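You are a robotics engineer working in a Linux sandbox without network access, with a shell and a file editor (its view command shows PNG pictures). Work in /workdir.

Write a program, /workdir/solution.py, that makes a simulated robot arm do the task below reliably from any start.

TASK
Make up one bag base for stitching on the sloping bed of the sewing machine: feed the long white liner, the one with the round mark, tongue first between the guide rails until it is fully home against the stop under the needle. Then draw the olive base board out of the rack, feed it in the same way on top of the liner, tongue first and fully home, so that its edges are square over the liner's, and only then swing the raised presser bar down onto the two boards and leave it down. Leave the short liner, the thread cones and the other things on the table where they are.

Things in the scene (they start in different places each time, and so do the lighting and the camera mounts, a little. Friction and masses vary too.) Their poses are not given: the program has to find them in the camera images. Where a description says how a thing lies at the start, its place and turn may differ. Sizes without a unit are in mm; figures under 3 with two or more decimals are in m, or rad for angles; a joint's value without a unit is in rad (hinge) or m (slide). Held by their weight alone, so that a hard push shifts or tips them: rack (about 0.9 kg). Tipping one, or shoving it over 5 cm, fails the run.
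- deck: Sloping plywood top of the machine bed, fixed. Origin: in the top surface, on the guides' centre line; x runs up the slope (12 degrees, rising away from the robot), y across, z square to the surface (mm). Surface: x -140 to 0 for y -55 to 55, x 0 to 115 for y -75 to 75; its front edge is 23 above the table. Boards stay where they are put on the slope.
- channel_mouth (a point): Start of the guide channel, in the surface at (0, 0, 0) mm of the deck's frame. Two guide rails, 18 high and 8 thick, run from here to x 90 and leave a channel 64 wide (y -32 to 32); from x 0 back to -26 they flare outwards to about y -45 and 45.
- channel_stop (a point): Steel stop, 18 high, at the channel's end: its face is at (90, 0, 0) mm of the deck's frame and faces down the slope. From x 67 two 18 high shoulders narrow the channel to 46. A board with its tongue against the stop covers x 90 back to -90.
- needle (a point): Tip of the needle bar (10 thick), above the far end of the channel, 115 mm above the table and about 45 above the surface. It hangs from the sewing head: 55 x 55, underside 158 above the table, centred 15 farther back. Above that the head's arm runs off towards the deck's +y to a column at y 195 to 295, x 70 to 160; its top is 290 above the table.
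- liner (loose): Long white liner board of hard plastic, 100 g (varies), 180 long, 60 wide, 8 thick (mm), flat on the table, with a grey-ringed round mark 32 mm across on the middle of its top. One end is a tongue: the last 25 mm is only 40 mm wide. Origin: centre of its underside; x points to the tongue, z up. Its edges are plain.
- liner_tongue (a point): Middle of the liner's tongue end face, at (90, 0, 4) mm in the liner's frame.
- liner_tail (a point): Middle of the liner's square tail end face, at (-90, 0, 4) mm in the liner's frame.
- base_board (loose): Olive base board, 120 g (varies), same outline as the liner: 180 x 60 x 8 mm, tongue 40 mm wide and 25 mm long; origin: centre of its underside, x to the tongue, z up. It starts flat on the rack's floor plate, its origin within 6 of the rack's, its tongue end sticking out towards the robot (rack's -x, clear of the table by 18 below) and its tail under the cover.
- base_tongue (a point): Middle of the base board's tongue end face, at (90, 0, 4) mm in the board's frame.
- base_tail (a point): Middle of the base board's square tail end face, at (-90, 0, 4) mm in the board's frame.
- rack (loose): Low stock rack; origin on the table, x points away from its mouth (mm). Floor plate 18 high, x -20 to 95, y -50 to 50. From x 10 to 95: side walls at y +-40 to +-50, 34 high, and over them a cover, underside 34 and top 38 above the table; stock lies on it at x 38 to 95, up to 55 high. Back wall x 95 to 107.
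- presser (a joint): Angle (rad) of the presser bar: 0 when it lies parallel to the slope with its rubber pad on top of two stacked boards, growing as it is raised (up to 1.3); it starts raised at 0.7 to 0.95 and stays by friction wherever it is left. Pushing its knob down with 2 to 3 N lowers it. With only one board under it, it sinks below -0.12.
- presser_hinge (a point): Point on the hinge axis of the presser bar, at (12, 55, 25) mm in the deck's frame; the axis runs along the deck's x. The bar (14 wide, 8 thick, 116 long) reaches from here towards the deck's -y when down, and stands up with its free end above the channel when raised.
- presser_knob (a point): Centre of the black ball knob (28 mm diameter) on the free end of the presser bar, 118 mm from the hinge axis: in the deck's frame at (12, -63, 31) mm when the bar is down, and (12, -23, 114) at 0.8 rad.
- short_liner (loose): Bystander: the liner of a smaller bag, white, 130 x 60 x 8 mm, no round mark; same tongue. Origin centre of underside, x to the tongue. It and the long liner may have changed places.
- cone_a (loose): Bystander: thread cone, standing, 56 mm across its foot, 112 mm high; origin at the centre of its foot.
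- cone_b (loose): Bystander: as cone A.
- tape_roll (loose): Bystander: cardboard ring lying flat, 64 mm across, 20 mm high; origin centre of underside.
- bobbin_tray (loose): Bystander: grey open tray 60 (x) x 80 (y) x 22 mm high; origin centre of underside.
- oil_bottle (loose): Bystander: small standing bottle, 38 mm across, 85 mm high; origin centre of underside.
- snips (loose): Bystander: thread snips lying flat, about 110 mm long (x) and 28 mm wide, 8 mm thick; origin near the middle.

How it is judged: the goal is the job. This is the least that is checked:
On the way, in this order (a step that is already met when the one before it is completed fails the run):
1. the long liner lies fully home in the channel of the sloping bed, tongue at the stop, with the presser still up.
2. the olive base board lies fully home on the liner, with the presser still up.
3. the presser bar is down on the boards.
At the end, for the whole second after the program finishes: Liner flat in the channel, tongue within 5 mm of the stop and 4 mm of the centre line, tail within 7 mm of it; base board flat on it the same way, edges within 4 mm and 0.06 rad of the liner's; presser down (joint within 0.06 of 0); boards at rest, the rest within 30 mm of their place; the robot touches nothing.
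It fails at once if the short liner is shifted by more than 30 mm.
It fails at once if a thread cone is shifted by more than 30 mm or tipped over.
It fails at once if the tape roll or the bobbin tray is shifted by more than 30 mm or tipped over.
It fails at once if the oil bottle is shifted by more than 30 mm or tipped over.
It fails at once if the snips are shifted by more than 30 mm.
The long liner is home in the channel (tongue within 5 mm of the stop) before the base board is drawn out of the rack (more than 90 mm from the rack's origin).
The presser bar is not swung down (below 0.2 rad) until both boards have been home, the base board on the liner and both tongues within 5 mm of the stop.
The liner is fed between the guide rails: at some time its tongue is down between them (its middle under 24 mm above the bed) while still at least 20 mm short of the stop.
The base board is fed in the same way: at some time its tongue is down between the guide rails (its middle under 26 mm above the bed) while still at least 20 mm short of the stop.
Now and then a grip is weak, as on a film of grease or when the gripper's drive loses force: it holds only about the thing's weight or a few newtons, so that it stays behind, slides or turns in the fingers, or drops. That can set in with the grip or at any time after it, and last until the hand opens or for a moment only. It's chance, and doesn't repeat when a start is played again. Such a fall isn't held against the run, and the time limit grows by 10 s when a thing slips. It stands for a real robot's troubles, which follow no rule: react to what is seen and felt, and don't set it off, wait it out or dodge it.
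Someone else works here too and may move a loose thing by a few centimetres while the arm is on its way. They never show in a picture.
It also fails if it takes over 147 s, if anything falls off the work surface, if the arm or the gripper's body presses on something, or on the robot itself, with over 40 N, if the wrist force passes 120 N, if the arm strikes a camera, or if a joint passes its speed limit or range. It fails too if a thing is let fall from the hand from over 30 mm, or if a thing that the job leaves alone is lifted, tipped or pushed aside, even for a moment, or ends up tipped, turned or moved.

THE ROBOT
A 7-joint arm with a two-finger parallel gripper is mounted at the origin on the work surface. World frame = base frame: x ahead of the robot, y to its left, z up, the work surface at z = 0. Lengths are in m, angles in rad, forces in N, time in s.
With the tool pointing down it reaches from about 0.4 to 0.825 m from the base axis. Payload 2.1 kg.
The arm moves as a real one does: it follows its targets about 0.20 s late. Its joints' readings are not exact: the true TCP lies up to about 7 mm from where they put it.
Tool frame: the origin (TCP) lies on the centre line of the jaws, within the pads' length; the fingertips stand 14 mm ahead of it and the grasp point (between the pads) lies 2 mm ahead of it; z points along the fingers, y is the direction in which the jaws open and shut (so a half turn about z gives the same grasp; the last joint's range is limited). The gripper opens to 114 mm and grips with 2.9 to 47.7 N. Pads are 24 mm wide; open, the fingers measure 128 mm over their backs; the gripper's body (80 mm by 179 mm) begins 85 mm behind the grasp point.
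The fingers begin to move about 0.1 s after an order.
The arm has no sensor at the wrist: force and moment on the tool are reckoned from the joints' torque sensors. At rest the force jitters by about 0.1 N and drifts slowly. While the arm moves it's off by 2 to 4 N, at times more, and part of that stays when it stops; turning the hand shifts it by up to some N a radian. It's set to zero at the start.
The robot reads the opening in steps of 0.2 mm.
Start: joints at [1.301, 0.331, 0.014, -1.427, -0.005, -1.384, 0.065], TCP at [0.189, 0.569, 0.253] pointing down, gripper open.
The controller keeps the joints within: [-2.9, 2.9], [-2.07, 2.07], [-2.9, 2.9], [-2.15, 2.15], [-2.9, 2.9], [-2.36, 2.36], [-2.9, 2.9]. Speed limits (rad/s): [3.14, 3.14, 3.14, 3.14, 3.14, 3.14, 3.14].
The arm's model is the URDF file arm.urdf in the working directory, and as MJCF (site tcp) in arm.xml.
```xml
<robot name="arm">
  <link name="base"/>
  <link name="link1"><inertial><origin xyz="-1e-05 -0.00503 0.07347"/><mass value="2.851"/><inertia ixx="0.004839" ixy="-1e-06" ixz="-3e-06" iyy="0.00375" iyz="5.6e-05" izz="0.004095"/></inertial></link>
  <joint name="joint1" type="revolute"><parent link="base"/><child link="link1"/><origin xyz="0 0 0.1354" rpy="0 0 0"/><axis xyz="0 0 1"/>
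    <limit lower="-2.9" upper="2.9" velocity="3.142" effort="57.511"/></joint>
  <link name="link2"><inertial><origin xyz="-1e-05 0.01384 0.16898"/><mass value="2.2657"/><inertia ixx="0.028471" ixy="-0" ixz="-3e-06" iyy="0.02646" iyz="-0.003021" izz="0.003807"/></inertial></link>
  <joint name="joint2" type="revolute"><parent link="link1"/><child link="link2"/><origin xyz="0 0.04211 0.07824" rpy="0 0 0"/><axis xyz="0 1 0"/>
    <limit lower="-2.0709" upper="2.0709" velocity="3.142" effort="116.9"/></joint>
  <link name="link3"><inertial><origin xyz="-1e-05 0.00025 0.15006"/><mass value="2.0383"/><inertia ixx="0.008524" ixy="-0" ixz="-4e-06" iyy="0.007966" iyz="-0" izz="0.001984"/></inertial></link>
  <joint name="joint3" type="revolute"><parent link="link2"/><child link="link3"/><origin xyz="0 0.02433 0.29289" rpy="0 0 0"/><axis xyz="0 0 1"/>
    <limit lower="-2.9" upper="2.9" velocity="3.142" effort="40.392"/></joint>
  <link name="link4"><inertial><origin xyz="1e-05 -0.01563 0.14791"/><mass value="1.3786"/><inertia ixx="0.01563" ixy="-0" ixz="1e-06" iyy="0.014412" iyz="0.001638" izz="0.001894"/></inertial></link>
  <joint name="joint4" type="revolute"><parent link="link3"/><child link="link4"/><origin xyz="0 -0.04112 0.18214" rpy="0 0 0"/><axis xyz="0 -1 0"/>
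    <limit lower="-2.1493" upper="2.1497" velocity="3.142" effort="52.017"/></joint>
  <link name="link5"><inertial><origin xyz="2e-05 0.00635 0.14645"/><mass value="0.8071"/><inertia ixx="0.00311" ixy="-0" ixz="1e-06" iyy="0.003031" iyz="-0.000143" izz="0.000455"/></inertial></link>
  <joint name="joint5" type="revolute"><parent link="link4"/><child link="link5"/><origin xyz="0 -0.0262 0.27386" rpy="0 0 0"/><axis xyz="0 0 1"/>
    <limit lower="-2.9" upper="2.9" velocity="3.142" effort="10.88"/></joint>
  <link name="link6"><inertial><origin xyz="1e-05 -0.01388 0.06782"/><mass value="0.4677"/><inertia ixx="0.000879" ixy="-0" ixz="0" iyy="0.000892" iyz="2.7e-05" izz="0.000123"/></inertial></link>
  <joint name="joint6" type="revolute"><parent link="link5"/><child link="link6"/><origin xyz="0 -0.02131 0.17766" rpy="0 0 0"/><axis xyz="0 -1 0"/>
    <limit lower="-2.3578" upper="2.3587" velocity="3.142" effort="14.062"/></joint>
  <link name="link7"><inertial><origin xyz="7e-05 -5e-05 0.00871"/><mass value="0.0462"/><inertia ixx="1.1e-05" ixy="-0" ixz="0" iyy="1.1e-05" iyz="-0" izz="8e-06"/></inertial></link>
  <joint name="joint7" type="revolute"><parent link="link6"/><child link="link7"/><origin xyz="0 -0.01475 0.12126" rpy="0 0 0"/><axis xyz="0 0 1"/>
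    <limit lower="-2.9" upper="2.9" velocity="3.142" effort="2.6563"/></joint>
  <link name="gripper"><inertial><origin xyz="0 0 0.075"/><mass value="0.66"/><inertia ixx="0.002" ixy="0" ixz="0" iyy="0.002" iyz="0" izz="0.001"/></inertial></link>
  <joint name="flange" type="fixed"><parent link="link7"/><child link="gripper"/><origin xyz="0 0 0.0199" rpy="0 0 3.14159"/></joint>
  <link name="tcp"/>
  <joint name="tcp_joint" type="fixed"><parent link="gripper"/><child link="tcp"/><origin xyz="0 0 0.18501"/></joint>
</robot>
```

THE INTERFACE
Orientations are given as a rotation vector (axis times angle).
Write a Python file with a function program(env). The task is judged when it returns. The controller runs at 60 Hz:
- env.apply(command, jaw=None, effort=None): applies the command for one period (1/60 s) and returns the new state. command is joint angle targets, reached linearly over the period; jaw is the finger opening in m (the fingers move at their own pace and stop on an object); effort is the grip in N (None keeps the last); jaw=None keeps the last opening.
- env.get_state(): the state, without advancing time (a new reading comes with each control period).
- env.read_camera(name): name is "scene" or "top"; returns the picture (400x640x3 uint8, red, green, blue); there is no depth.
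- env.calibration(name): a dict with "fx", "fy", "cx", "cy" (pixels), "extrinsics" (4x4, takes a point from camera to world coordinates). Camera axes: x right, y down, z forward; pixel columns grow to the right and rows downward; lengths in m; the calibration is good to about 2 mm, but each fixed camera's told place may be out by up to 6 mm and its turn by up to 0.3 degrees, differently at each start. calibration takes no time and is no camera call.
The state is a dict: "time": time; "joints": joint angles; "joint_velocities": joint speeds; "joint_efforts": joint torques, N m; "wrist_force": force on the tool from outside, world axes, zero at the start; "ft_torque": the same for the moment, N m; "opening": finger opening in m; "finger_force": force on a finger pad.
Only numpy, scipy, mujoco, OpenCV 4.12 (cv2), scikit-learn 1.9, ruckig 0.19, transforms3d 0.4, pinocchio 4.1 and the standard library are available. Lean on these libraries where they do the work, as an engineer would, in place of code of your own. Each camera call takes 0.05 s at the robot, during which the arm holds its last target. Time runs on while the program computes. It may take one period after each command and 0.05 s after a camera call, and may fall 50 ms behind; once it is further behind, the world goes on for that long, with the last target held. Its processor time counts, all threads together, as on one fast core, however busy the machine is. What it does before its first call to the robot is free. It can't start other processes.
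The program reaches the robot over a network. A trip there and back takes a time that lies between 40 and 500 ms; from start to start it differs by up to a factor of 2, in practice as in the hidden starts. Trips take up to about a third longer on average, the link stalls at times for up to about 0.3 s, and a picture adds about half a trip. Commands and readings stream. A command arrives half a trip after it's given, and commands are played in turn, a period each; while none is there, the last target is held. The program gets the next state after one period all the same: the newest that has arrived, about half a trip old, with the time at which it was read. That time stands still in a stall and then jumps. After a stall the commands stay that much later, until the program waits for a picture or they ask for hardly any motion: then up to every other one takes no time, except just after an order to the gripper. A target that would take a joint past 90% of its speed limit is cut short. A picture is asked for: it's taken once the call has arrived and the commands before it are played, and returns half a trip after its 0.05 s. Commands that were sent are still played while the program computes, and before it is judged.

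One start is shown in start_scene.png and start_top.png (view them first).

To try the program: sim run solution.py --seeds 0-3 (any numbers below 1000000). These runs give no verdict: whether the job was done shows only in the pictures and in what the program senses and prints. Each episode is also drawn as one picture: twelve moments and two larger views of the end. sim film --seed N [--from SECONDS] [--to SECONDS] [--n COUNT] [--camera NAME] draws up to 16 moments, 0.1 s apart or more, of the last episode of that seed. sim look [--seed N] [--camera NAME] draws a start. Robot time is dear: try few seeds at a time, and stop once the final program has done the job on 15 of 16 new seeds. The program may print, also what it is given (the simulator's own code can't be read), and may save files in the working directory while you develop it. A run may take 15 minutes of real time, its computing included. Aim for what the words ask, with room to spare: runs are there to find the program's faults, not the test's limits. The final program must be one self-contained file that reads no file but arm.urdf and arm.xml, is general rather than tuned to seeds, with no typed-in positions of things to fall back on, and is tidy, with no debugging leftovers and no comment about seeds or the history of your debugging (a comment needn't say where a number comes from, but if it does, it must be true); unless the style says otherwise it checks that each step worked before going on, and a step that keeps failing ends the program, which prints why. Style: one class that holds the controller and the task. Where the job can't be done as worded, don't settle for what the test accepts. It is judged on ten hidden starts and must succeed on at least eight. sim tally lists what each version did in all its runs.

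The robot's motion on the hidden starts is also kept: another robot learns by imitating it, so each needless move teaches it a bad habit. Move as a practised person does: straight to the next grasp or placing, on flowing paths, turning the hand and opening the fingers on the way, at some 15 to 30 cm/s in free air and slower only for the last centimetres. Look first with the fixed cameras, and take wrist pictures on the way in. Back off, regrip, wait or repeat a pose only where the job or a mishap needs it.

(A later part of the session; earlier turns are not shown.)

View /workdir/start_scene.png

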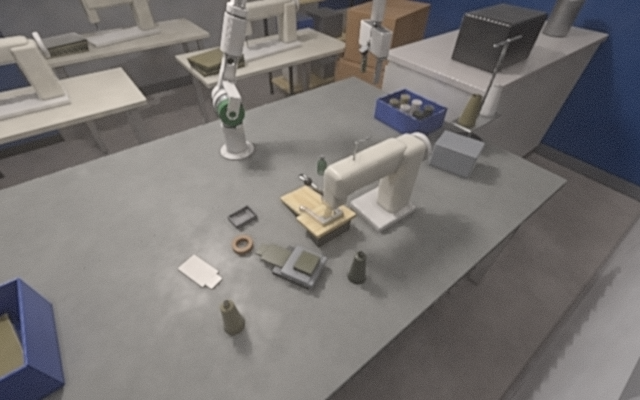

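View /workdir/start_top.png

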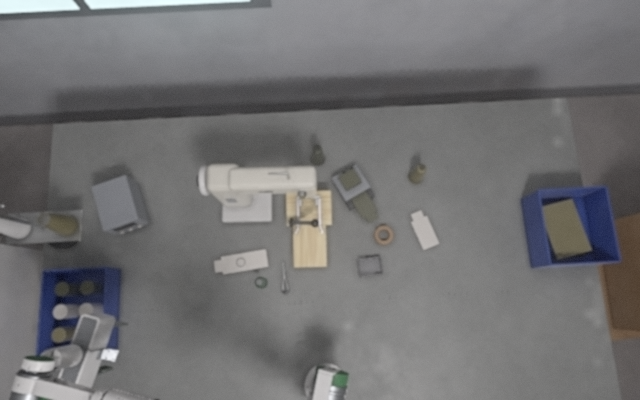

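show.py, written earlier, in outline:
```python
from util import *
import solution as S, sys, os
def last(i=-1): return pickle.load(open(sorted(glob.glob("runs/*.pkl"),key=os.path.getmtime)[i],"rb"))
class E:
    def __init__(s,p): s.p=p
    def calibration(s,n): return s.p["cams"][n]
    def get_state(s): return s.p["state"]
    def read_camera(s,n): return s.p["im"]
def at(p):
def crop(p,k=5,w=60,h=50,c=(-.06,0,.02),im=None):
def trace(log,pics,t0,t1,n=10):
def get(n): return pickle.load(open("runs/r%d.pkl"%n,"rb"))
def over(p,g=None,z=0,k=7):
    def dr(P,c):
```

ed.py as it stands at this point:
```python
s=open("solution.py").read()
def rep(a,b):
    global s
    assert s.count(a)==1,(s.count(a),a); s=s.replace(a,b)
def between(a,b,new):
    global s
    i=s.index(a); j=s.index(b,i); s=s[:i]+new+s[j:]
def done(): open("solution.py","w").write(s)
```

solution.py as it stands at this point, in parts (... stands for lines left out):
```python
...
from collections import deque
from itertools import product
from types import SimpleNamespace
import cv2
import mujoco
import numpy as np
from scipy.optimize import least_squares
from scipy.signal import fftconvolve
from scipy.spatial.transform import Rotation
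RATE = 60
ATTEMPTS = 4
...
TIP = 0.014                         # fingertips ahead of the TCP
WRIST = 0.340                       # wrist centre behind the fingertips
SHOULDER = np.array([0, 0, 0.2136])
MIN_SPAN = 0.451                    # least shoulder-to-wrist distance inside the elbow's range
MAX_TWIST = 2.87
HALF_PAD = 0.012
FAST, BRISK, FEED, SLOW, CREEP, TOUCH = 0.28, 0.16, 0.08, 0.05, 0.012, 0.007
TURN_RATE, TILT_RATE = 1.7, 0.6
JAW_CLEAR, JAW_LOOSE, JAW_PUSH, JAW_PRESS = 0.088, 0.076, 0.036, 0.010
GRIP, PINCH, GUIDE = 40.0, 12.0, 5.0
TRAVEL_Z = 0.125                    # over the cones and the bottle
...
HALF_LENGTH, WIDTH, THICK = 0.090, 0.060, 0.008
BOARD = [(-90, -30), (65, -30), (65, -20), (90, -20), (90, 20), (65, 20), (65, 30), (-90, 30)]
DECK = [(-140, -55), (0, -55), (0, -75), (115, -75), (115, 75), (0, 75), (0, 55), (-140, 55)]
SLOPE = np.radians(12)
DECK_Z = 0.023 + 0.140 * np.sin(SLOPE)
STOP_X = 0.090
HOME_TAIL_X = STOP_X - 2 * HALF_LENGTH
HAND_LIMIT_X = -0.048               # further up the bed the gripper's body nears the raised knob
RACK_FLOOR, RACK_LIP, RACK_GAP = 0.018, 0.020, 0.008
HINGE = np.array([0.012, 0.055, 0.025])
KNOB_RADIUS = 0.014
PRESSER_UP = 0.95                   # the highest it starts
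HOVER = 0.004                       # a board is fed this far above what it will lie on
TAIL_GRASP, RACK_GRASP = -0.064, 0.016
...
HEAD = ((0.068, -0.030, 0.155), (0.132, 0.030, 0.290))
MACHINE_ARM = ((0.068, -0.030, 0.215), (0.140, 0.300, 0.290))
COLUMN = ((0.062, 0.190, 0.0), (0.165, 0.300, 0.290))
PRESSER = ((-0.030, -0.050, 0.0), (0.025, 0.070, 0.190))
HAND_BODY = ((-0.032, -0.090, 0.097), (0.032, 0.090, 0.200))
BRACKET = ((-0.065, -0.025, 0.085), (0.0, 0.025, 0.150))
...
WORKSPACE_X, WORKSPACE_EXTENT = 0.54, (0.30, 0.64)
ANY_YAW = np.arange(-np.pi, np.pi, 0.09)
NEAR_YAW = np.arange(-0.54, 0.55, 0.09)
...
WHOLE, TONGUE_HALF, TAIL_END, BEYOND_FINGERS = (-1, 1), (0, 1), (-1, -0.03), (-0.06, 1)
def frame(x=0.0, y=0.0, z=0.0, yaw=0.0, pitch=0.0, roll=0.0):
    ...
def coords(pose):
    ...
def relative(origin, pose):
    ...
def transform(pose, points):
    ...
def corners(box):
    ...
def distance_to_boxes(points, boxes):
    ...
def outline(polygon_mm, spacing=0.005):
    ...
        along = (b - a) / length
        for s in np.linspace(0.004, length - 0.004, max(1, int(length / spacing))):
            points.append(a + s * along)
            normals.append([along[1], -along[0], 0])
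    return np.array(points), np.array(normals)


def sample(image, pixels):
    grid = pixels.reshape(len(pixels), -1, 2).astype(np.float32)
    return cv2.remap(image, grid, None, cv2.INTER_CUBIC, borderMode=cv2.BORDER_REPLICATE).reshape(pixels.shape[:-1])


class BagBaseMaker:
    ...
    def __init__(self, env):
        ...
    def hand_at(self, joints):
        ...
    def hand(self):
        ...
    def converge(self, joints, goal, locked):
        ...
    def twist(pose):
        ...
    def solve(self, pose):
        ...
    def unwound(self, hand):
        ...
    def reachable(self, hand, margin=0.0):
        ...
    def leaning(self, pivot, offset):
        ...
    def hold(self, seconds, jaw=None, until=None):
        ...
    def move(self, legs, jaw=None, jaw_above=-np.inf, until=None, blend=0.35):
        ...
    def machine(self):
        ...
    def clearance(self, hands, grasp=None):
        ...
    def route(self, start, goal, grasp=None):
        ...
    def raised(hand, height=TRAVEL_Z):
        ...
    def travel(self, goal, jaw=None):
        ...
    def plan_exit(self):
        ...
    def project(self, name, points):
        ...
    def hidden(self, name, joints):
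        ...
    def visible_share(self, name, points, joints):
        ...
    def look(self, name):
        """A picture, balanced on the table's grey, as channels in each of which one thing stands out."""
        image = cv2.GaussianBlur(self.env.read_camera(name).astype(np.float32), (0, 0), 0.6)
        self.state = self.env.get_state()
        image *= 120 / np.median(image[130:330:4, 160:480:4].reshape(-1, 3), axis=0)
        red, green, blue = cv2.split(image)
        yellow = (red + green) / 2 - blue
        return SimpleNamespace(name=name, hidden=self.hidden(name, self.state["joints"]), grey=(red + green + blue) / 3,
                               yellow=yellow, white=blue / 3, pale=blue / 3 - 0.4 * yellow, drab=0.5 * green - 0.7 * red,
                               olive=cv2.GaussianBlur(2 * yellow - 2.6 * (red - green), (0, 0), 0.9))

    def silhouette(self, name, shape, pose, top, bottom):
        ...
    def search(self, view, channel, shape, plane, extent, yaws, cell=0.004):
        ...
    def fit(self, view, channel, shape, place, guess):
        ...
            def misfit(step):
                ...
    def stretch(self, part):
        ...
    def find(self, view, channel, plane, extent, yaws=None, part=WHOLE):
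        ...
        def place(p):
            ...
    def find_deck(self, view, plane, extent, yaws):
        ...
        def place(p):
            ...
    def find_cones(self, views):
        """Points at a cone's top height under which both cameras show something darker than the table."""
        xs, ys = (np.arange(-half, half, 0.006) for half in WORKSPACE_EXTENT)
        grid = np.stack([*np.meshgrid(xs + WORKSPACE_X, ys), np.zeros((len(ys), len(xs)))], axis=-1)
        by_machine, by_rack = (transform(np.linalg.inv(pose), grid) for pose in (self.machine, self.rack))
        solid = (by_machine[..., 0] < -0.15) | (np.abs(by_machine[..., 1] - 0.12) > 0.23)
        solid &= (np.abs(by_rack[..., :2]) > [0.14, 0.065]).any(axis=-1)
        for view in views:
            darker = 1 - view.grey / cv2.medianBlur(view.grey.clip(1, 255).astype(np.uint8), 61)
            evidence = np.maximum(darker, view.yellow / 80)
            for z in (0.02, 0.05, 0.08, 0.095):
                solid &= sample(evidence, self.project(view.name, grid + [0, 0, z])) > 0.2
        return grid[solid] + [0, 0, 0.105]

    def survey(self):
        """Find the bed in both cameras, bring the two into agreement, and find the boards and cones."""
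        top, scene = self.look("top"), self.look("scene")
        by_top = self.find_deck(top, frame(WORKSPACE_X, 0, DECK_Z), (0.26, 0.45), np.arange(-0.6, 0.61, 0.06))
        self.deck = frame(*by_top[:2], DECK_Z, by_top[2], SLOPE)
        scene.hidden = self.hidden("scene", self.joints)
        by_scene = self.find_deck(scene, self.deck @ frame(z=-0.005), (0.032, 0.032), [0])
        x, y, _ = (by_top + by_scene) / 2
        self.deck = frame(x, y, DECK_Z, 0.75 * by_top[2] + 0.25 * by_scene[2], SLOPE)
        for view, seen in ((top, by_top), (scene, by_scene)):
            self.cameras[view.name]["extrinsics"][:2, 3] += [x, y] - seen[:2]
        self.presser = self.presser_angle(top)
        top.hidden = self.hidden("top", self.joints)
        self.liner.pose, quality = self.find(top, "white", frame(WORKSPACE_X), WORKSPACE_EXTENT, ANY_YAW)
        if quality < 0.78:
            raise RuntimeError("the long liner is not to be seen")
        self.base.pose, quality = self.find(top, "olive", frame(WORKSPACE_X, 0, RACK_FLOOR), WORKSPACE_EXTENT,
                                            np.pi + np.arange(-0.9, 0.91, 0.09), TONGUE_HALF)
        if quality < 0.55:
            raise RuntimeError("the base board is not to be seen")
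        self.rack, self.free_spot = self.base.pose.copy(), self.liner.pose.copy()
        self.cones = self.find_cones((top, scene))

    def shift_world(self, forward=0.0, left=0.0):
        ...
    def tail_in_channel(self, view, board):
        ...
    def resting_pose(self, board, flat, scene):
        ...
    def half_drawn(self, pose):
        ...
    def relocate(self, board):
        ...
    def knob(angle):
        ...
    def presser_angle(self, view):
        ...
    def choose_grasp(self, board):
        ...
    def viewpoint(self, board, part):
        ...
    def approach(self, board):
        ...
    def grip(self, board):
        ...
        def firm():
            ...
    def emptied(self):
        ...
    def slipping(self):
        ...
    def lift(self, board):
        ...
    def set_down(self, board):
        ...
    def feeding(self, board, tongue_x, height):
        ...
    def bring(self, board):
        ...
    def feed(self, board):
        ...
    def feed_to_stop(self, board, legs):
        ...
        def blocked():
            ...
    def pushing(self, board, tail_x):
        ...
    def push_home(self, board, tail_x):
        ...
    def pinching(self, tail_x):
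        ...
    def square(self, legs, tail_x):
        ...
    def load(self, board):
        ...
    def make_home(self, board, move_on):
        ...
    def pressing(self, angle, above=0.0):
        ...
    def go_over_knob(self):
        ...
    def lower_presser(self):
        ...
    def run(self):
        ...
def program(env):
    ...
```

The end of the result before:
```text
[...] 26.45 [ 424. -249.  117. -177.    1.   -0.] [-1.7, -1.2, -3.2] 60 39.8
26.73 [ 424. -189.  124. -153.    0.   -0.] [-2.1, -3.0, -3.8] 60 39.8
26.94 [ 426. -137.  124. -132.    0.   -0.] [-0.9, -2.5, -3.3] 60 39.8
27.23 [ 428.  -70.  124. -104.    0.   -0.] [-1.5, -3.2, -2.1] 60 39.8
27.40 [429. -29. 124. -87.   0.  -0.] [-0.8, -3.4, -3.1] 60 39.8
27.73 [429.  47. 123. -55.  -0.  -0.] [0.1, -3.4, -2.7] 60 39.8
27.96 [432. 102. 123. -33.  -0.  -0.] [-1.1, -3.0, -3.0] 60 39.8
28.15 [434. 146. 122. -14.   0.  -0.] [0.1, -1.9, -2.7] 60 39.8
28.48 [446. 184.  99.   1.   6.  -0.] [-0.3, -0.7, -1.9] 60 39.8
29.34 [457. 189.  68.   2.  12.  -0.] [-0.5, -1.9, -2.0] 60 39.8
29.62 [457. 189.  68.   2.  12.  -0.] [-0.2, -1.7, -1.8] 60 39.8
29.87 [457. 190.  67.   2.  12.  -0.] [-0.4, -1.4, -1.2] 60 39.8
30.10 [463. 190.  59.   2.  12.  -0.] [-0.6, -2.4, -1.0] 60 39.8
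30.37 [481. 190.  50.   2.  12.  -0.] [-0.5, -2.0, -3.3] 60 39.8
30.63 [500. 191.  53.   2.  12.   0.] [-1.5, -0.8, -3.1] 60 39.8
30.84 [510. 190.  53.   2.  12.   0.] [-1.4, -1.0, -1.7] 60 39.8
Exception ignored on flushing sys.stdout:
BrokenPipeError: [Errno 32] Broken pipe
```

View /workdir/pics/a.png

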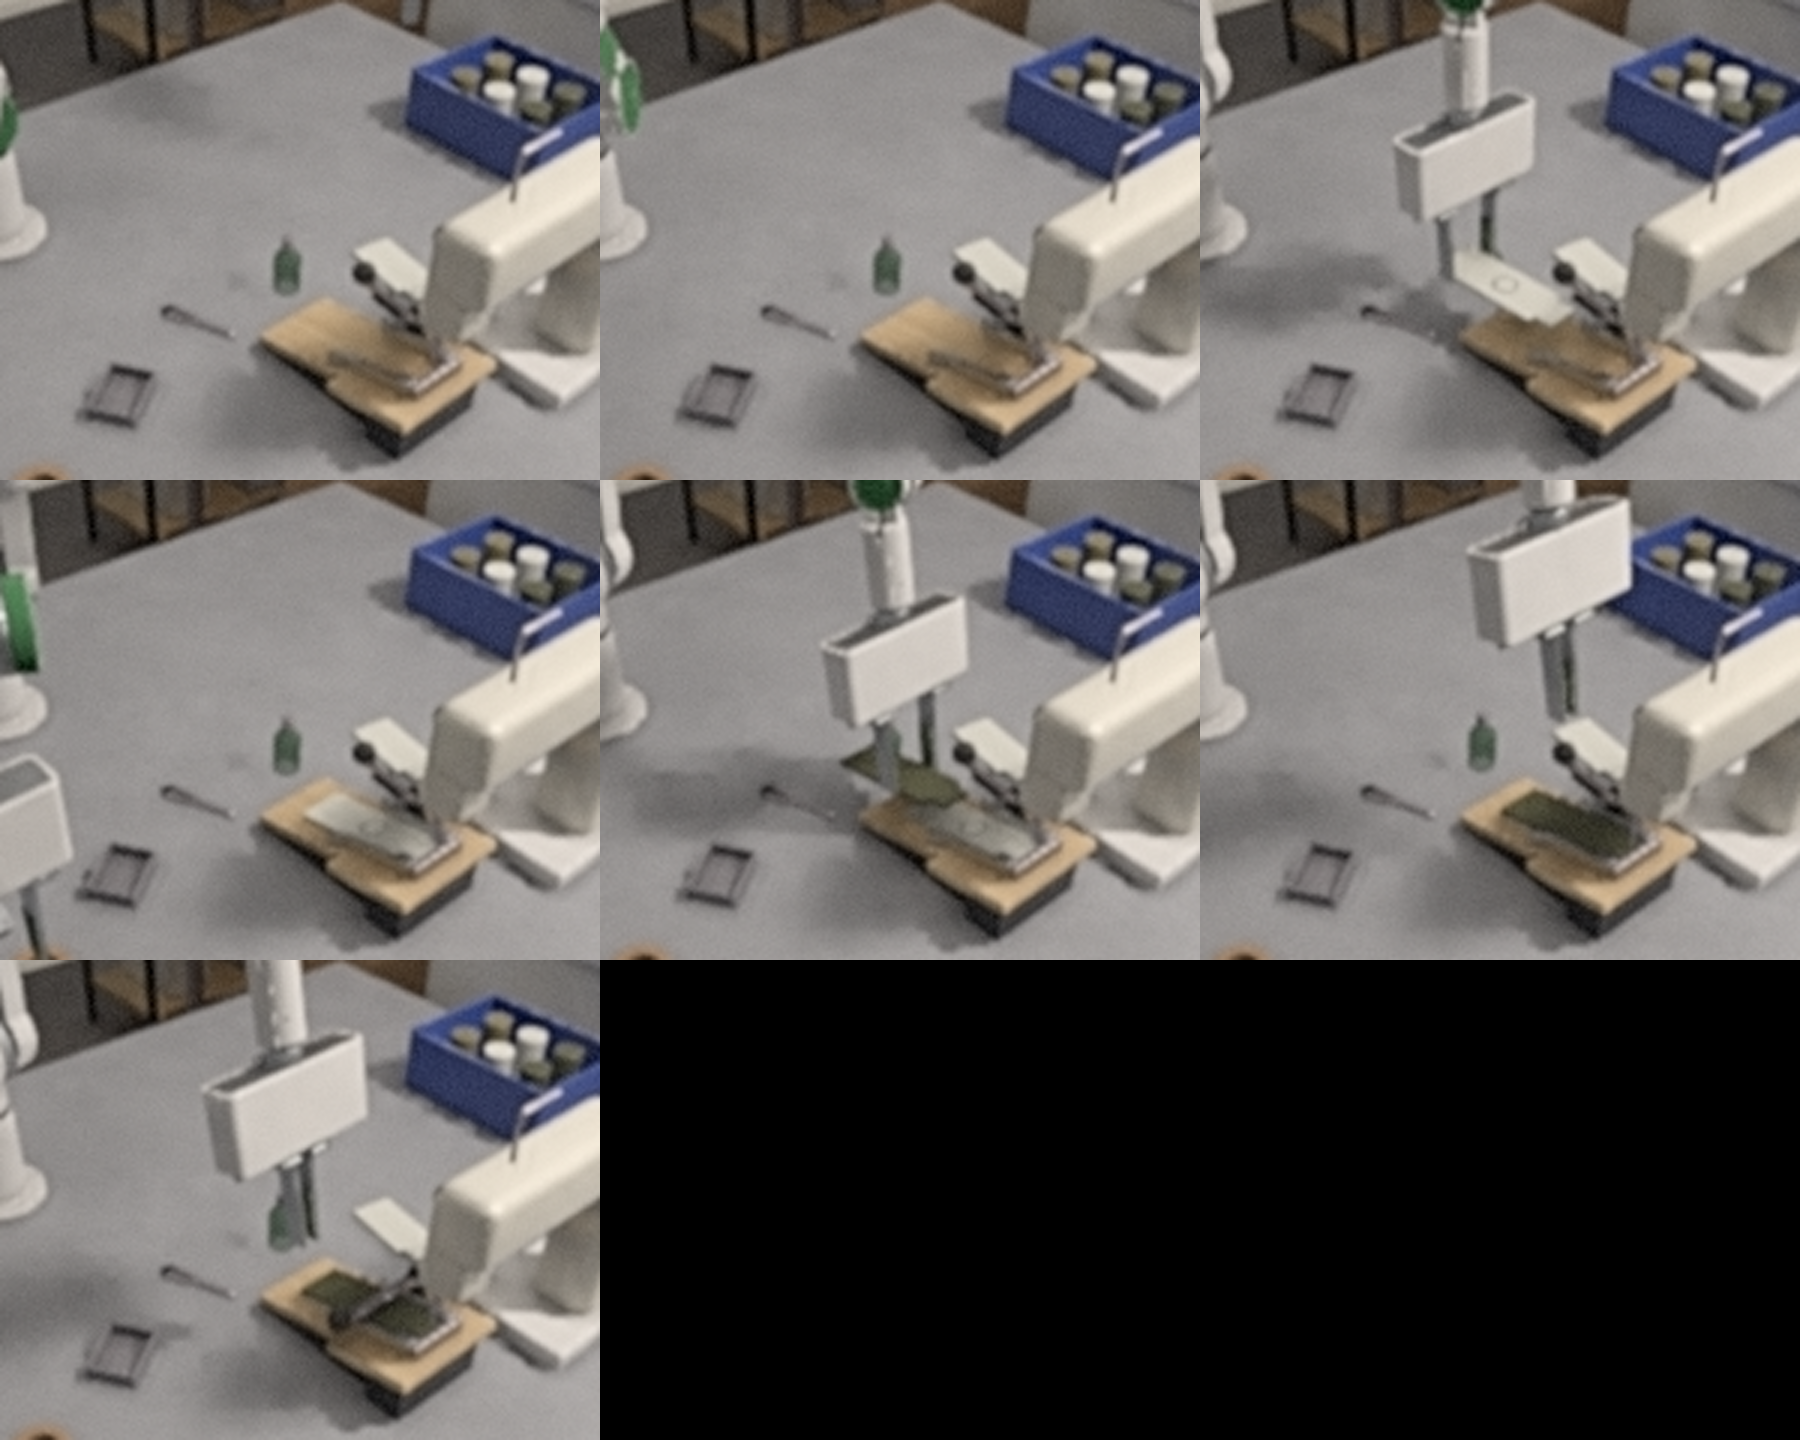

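```bash
cd /workdir && cat off.py util.py; ls data; cat > bot.py <<'E'
from show import *
E
```

```text
from util import *
import solution as S, time, sys
class E:
    def __init__(s,d): s.d=d
    def calibration(s,n): return s.d[n+"_cal"]
    def get_state(s): return s.d["state"]
    def read_camera(s,n): return s.d[n][0]
ims=[]
for k in range(12):
    d=load(k); m=S.BagBaseMaker(E(d)); t=time.process_time(); m.survey(); t1=time.process_time()
    h,n=m.viewpoint(m.liner,S.WHOLE); g=m.choose_grasp(m.liner)
    print(k,"%.2f %.2f"%(t1-t,time.process_time()-t1),len(m.cones),g,n,S.relative(m.liner.pose@S.frame(g),h)[:2].round(3),round(S.distance_to_boxes(S.transform(np.linalg.inv(m.liner.pose@S.frame(-.064)),m.cones),(S.HAND_BODY,S.BRACKET)),3),m.clearance([m.liner.pose@S.frame(g)]))
    o=d["top"][0].copy()
    for u in m.project("top",m.cones): o[int(u[1]),int(u[0])]=255,0,0
    ims.append(cv2.resize(o[110:330,170:490],None,fx=1.5,fy=1.5))
save("a.png",np.vstack([np.hstack(ims[i:i+4]) for i in (0,4,8)]))
import numpy as np, pickle, glob, cv2
def load(k): return pickle.load(open(glob.glob("data/cap_%d_*"%k)[0],"rb"))
def proj(c,P):
    T=np.array(c["extrinsics"]); p=(np.asarray(P,float)-T[:3,3])@T[:3,:3]
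    return np.stack([c["fx"]*p[...,0]/p[...,2]+c["cx"],c["fy"]*p[...,1]/p[...,2]+c["cy"]],-1)
def save(n,im): cv2.imwrite("pics/"+n,im[...,::-1])
def rect(c,im,z,x0=0.2,x1=0.95,y0=-0.65,y1=0.6,s=0.002):
    X,Y=np.meshgrid(np.arange(x1,x0,-s),np.arange(y1,y0,-s),indexing="ij")
    uv=proj(c,np.stack([X,Y,0*X+z],-1)).astype(np.float32)
    return cv2.remap(im,uv[...,0],uv[...,1],cv2.INTER_CUBIC)
cap_0_65490.pkl
cap_10_29890.pkl
cap_11_35054.pkl
cap_1_78316.pkl
cap_2_83436.pkl
cap_3_88822.pkl
cap_4_95310.pkl
cap_5_1095.pkl
cap_6_7254.pkl
cap_7_12132.pkl
cap_8_19272.pkl
cap_9_24041.pkl
```

```bash
cd /workdir && cat > bot.py <<'E'
from util import *
import solution as S
class E:
    def __init__(s,d): s.d=d
    def calibration(s,n): return s.d[n+"_cal"]
    def get_state(s): return s.d["state"]
    def read_camera(s,n): return s.d[n][0]
ims=[]
for k in range(12):
    d=load(k); m=S.BagBaseMaker(E(d)); m.survey()
    X,Y=np.meshgrid(np.arange(.0,-.32,-.001),np.arange(.24,-.24,-.001),indexing="ij")
    uv=m.project("top",S.transform(m.machine,np.stack([X,Y,0*X+.05],-1))).astype(np.float32)
    o=cv2.remap(d["top"][0],uv[...,0],uv[...,1],cv2.INTER_CUBIC)
    for y in range(-200,201,50): o[::4,240-y]=255,0,0
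    for x in range(50,320,50): o[x,::4]=255,0,0
    cv2.putText(o,"%d %s"%(k,(S.coords(m.deck)[[0,1,3]]*[1e3,1e3,57.3]).round()),(5,20),0,.6,(255,255,0),2); ims.append(o)
save("a.png",np.vstack([np.hstack(ims[i:i+4]) for i in (0,4,8)]))
E
python bot.py
```

View /workdir/pics/a.png

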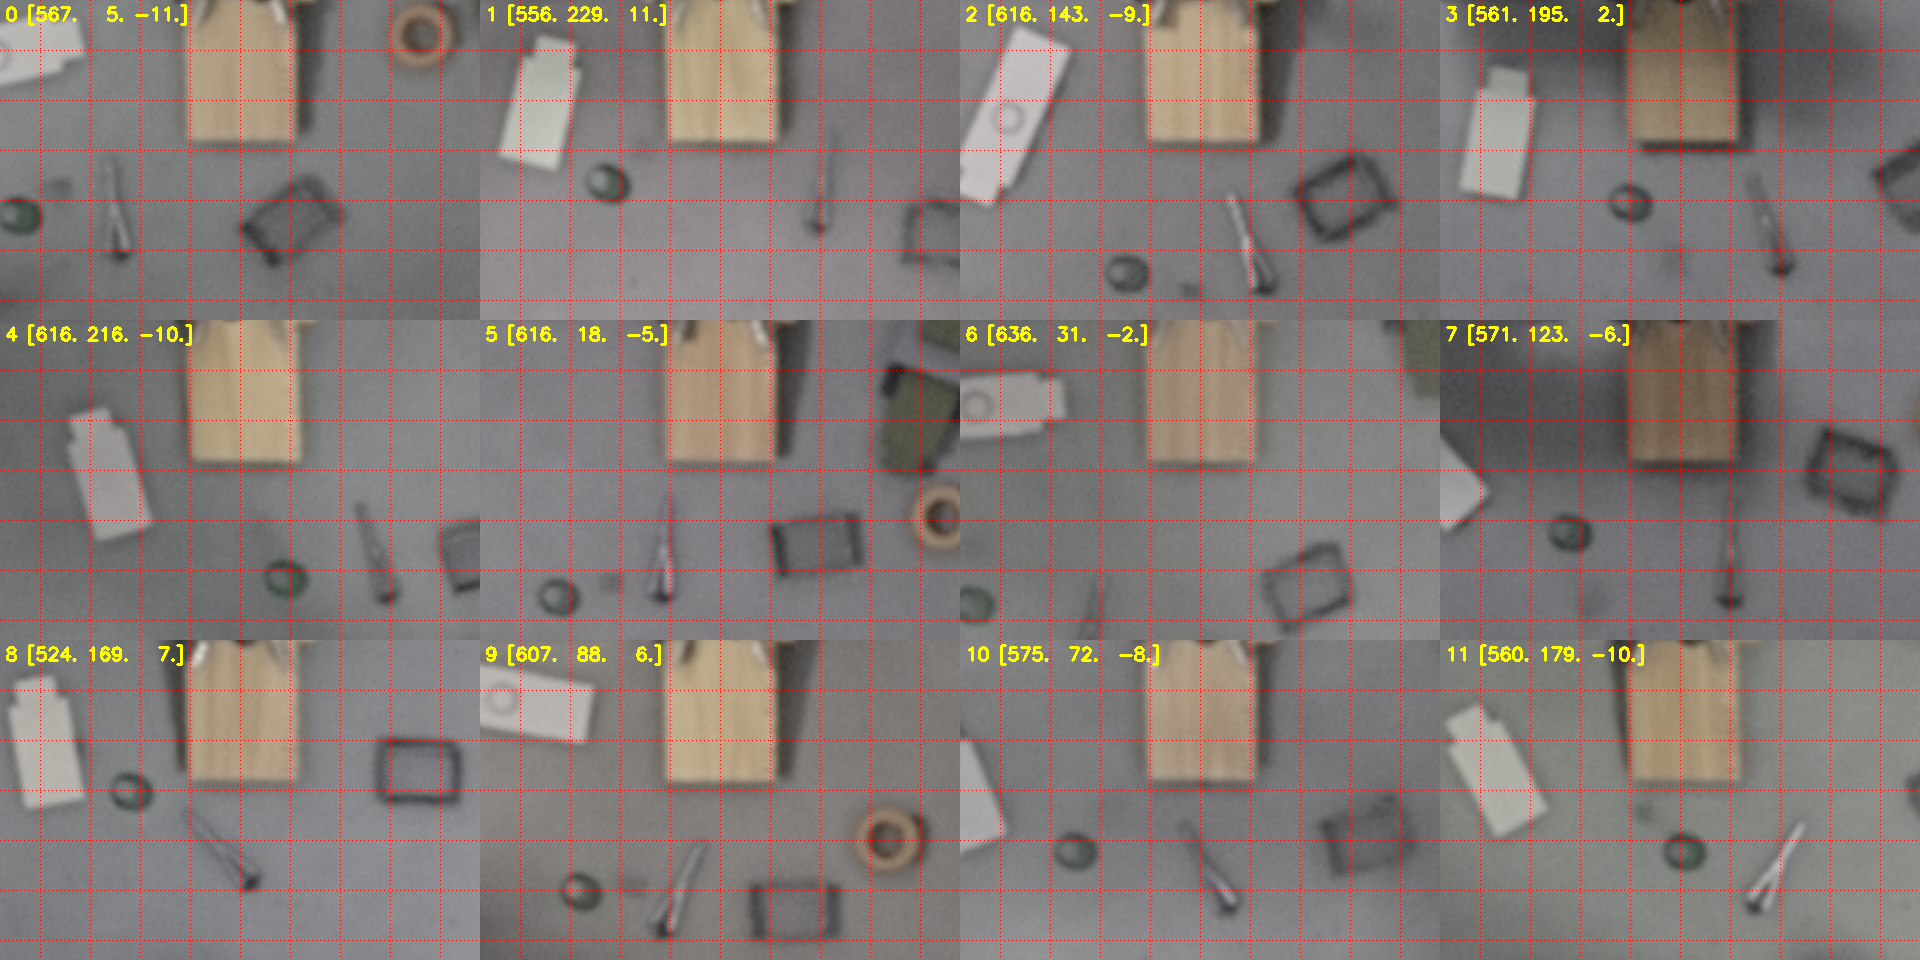

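```bash
cd /workdir && cat > e1.py <<'E'
from ed import *
rep('''yellow=yellow, white=blue / 3, pale=blue / 3 - 0.4 * yellow, drab=0.5 * green - 0.7 * red,
''','''yellow=yellow, white=blue / 3, pale=blue / 3 - 0.4 * yellow, drab=0.5 * green - 0.7 * red,
                               green=(green - red) / (green + red + 40),
''')
rep('''    def survey(self):
        """Find the bed in both cameras, bring the two into agreement, and find the boards and cones."""''','''    def find_bottle(self, views):
        """The foot of the oil bottle: where both cameras show a green spot of its size."""
        def spot(view, centres):
            green = view.green * (1 - view.hidden)
            return sample(cv2.GaussianBlur(green, (0, 0), 2.5) - cv2.GaussianBlur(green, (0, 0), 7),
                          self.project(view.name, centres))

        grid = table_grid(0.003)
        top, scene = (spot(view, grid + [0, 0, 0.035]) for view in views)
        score = top * (scene > 0.3 * top)
        return grid[np.unravel_index(score.argmax(), score.shape)]

    def survey(self):
        """Find the bed in both cameras, bring the two into agreement, and find the boards and the tall things."""''')
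rep('''        xs, ys = (np.arange(-half, half, 0.006) for half in WORKSPACE_EXTENT)
        grid = np.stack([*np.meshgrid(xs + WORKSPACE_X, ys), np.zeros((len(ys), len(xs)))], axis=-1)
''','''        grid = table_grid(0.006)
''')
rep('''def sample(image, pixels):''','''def table_grid(cell):
    xs, ys = (np.arange(-half, half, cell) for half in WORKSPACE_EXTENT)
    return np.stack([*np.meshgrid(xs + WORKSPACE_X, ys), np.zeros((len(ys), len(xs)))], axis=-1)


def sample(image, pixels):''')
rep('''        self.cones = self.find_cones((top, scene))
''','''        self.cones, self.bottle = self.find_cones((top, scene)), self.find_bottle((top, scene))
''')
done()
E
python e1.py; cat > bot.py <<'E'
from util import *
import solution as S, time
class E:
    def __init__(s,d): s.d=d
    def calibration(s,n): return s.d[n+"_cal"]
    def get_state(s): return s.d["state"]
    def read_camera(s,n): return s.d[n][0]
ims=[]
for k in range(12):
    d=load(k); m=S.BagBaseMaker(E(d)); t=time.process_time(); m.survey(); t=time.process_time()-t
    g=S.table_grid(.003); sp=[]
    for n in("top","scene"):
        v=m.look(n); gr=v.green*(1-v.hidden); sp.append(S.sample(cv2.GaussianBlur(gr,(0,0),2.5)-cv2.GaussianBlur(gr,(0,0),7),m.project(n,g+[0,0,.035])))
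    r=np.linalg.norm(g-m.bottle,axis=-1); sc=sp[0]*(sp[1]>.3*sp[0]); i=np.unravel_index(r.argmin(),r.shape); j=np.unravel_index((sc*(r>.04)).argmax(),r.shape)
    print(k,"%.2f"%t,(S.transform(np.linalg.inv(m.machine),m.bottle)*1e3).round(),"%.3f %.3f | %.3f"%(sp[0][i],sp[1][i],sc[j]),g[j].round(2))
    row=[]
    for n in("top","scene"):
        o=cv2.resize(d[n][0],None,fx=6,fy=6,interpolation=cv2.INTER_CUBIC)
        P=[m.bottle+[rr*np.cos(a),rr*np.sin(a),z] for z,rr in((0,.019),(.06,.019),(.085,.002)) for a in np.arange(0,6.28,.4)]
        for u in m.project(n,P): cv2.circle(o,tuple((u*6+3).astype(int)),1,(255,0,0),-1)
        u=(m.project(n,m.bottle+[0,0,.04])*6).astype(int); row.append(o[u[1]-110:u[1]+110,u[0]-90:u[0]+90])
    ims.append(np.hstack(row))
save("a.png",np.vstack([np.hstack(ims[i:i+4]) for i in (0,4,8)]))
E
python bot.py
```

View /workdir/pics/a.png

```text
0 0.39 [15. 30.  0.] 0.022 0.012 | 0.022 [0.4  0.26 0.  ]
1 0.33 [-188.  110.    0.] 0.026 0.040 | 0.013 [0.57 0.24 0.  ]
2 0.35 [27. -7.  0.] 0.015 0.005 | 0.011 [0.36 0.25 0.  ]
3 0.33 [111.  -2.   0.] 0.013 0.004 | 0.012 [0.67 0.24 0.  ]
4 0.30 [-260.  -51.    0.] 0.031 0.040 | 0.015 [0.73 0.21 0.  ]
5 0.35 [ 21. -11.   0.] 0.027 0.013 | 0.019 [0.64 0.06 0.  ]
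6 0.34 [18. -7.  0.] 0.026 0.009 | 0.017 [0.36 0.27 0.  ]
7 0.35 [-211.  106.    0.] 0.023 0.045 | 0.014 [0.6  0.13 0.  ]
8 0.34 [16. -1.  0.] 0.023 0.007 | 0.021 [0.36 0.25 0.  ]
9 0.34 [24.  5.  0.] 0.014 0.004 | 0.012 [0.34 0.2  0.  ]
10 0.36 [  6. -12.   0.] 0.019 0.007 | 0.013 [0.6  0.12 0.  ]
11 0.42 [-214.   -8.    0.] 0.022 0.037 | 0.021 [0.58 0.17 0.  ]
```

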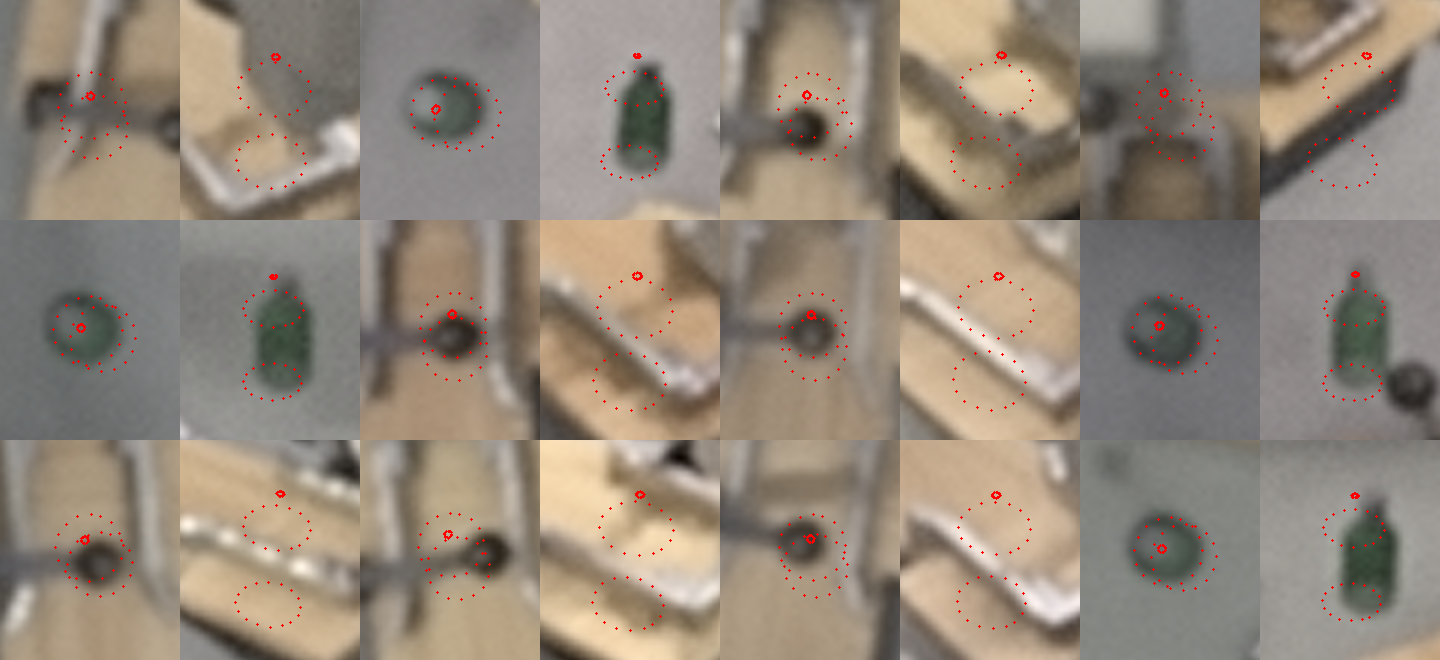

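```bash
cd /workdir && cat > e1.py <<'E'
from ed import *
rep("green=(green - red) / (green + red + 40),","green=np.maximum(green - red, 0) / (green + red + 40),")
between("    def find_bottle(","    def survey(",'''    def find_bottle(self, top, scene):
        """The oil bottle's foot: the dark spot seen from above where both cameras show a green one."""
        grid = table_grid(0.003)

        def spots(view, image):
            return sample(cv2.GaussianBlur(image, (0, 0), 2.5) - cv2.GaussianBlur(image, (0, 0), 6),
                          self.project(view.name, grid + [0, 0, 0.035])).ravel()

        green = np.minimum(spots(top, top.green), spots(scene, scene.green))
        places = grid.reshape(-1, 3)
        near = np.linalg.norm(places - places[green.argmax()], axis=1) < 0.012
        return places[near][spots(top, top.grey)[near].argmin()]

''')
rep("self.find_bottle((top, scene))","self.find_bottle(top, scene)")
done()
E
python e1.py; sed -i 's/gr=v.green\*(1-v.hidden)/gr=v.green/; s/(0,0),7)/(0,0),6)/; s/sc=sp\[0\]\*(sp\[1\]>.3\*sp\[0\])/sc=np.minimum(*sp)/' bot.py; python bot.py
```

View /workdir/pics/a.png

```text
0 0.35 [-214.  214.    0.] 0.018 0.018 | 0.002 [0.7  0.63 0.  ]
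1 0.33 [-185.  106.    0.] 0.022 0.033 | 0.005 [ 0.62 -0.06  0.  ]
2 0.32 [-277.   68.    0.] 0.009 0.023 | 0.005 [ 0.62 -0.24  0.  ]
3 0.33 [-205.   43.    0.] 0.009 0.026 | 0.002 [ 0.8  -0.01  0.  ]
4 0.34 [-256.  -53.    0.] 0.025 0.032 | 0.001 [ 0.75 -0.07  0.  ]
5 0.33 [-279.  153.    0.] 0.010 0.024 | 0.002 [ 0.82 -0.11  0.  ]
6 0.38 [-283.  223.    0.] 0.014 0.020 | 0.001 [ 0.74 -0.17  0.  ]
7 0.34 [-217.  105.    0.] 0.018 0.033 | 0.004 [ 0.41 -0.05  0.  ]
8 0.34 [-154.  100.    0.] 0.018 0.020 | 0.001 [ 0.77 -0.05  0.  ]
9 0.36 [-255.  132.    0.] 0.010 0.025 | 0.003 [ 0.57 -0.25  0.  ]
10 0.36 [-212.  118.    0.] 0.009 0.011 | 0.002 [ 0.63 -0.24  0.  ]
11 0.35 [-213.  -11.    0.] 0.019 0.025 | 0.004 [ 0.63 -0.12  0.  ]
```

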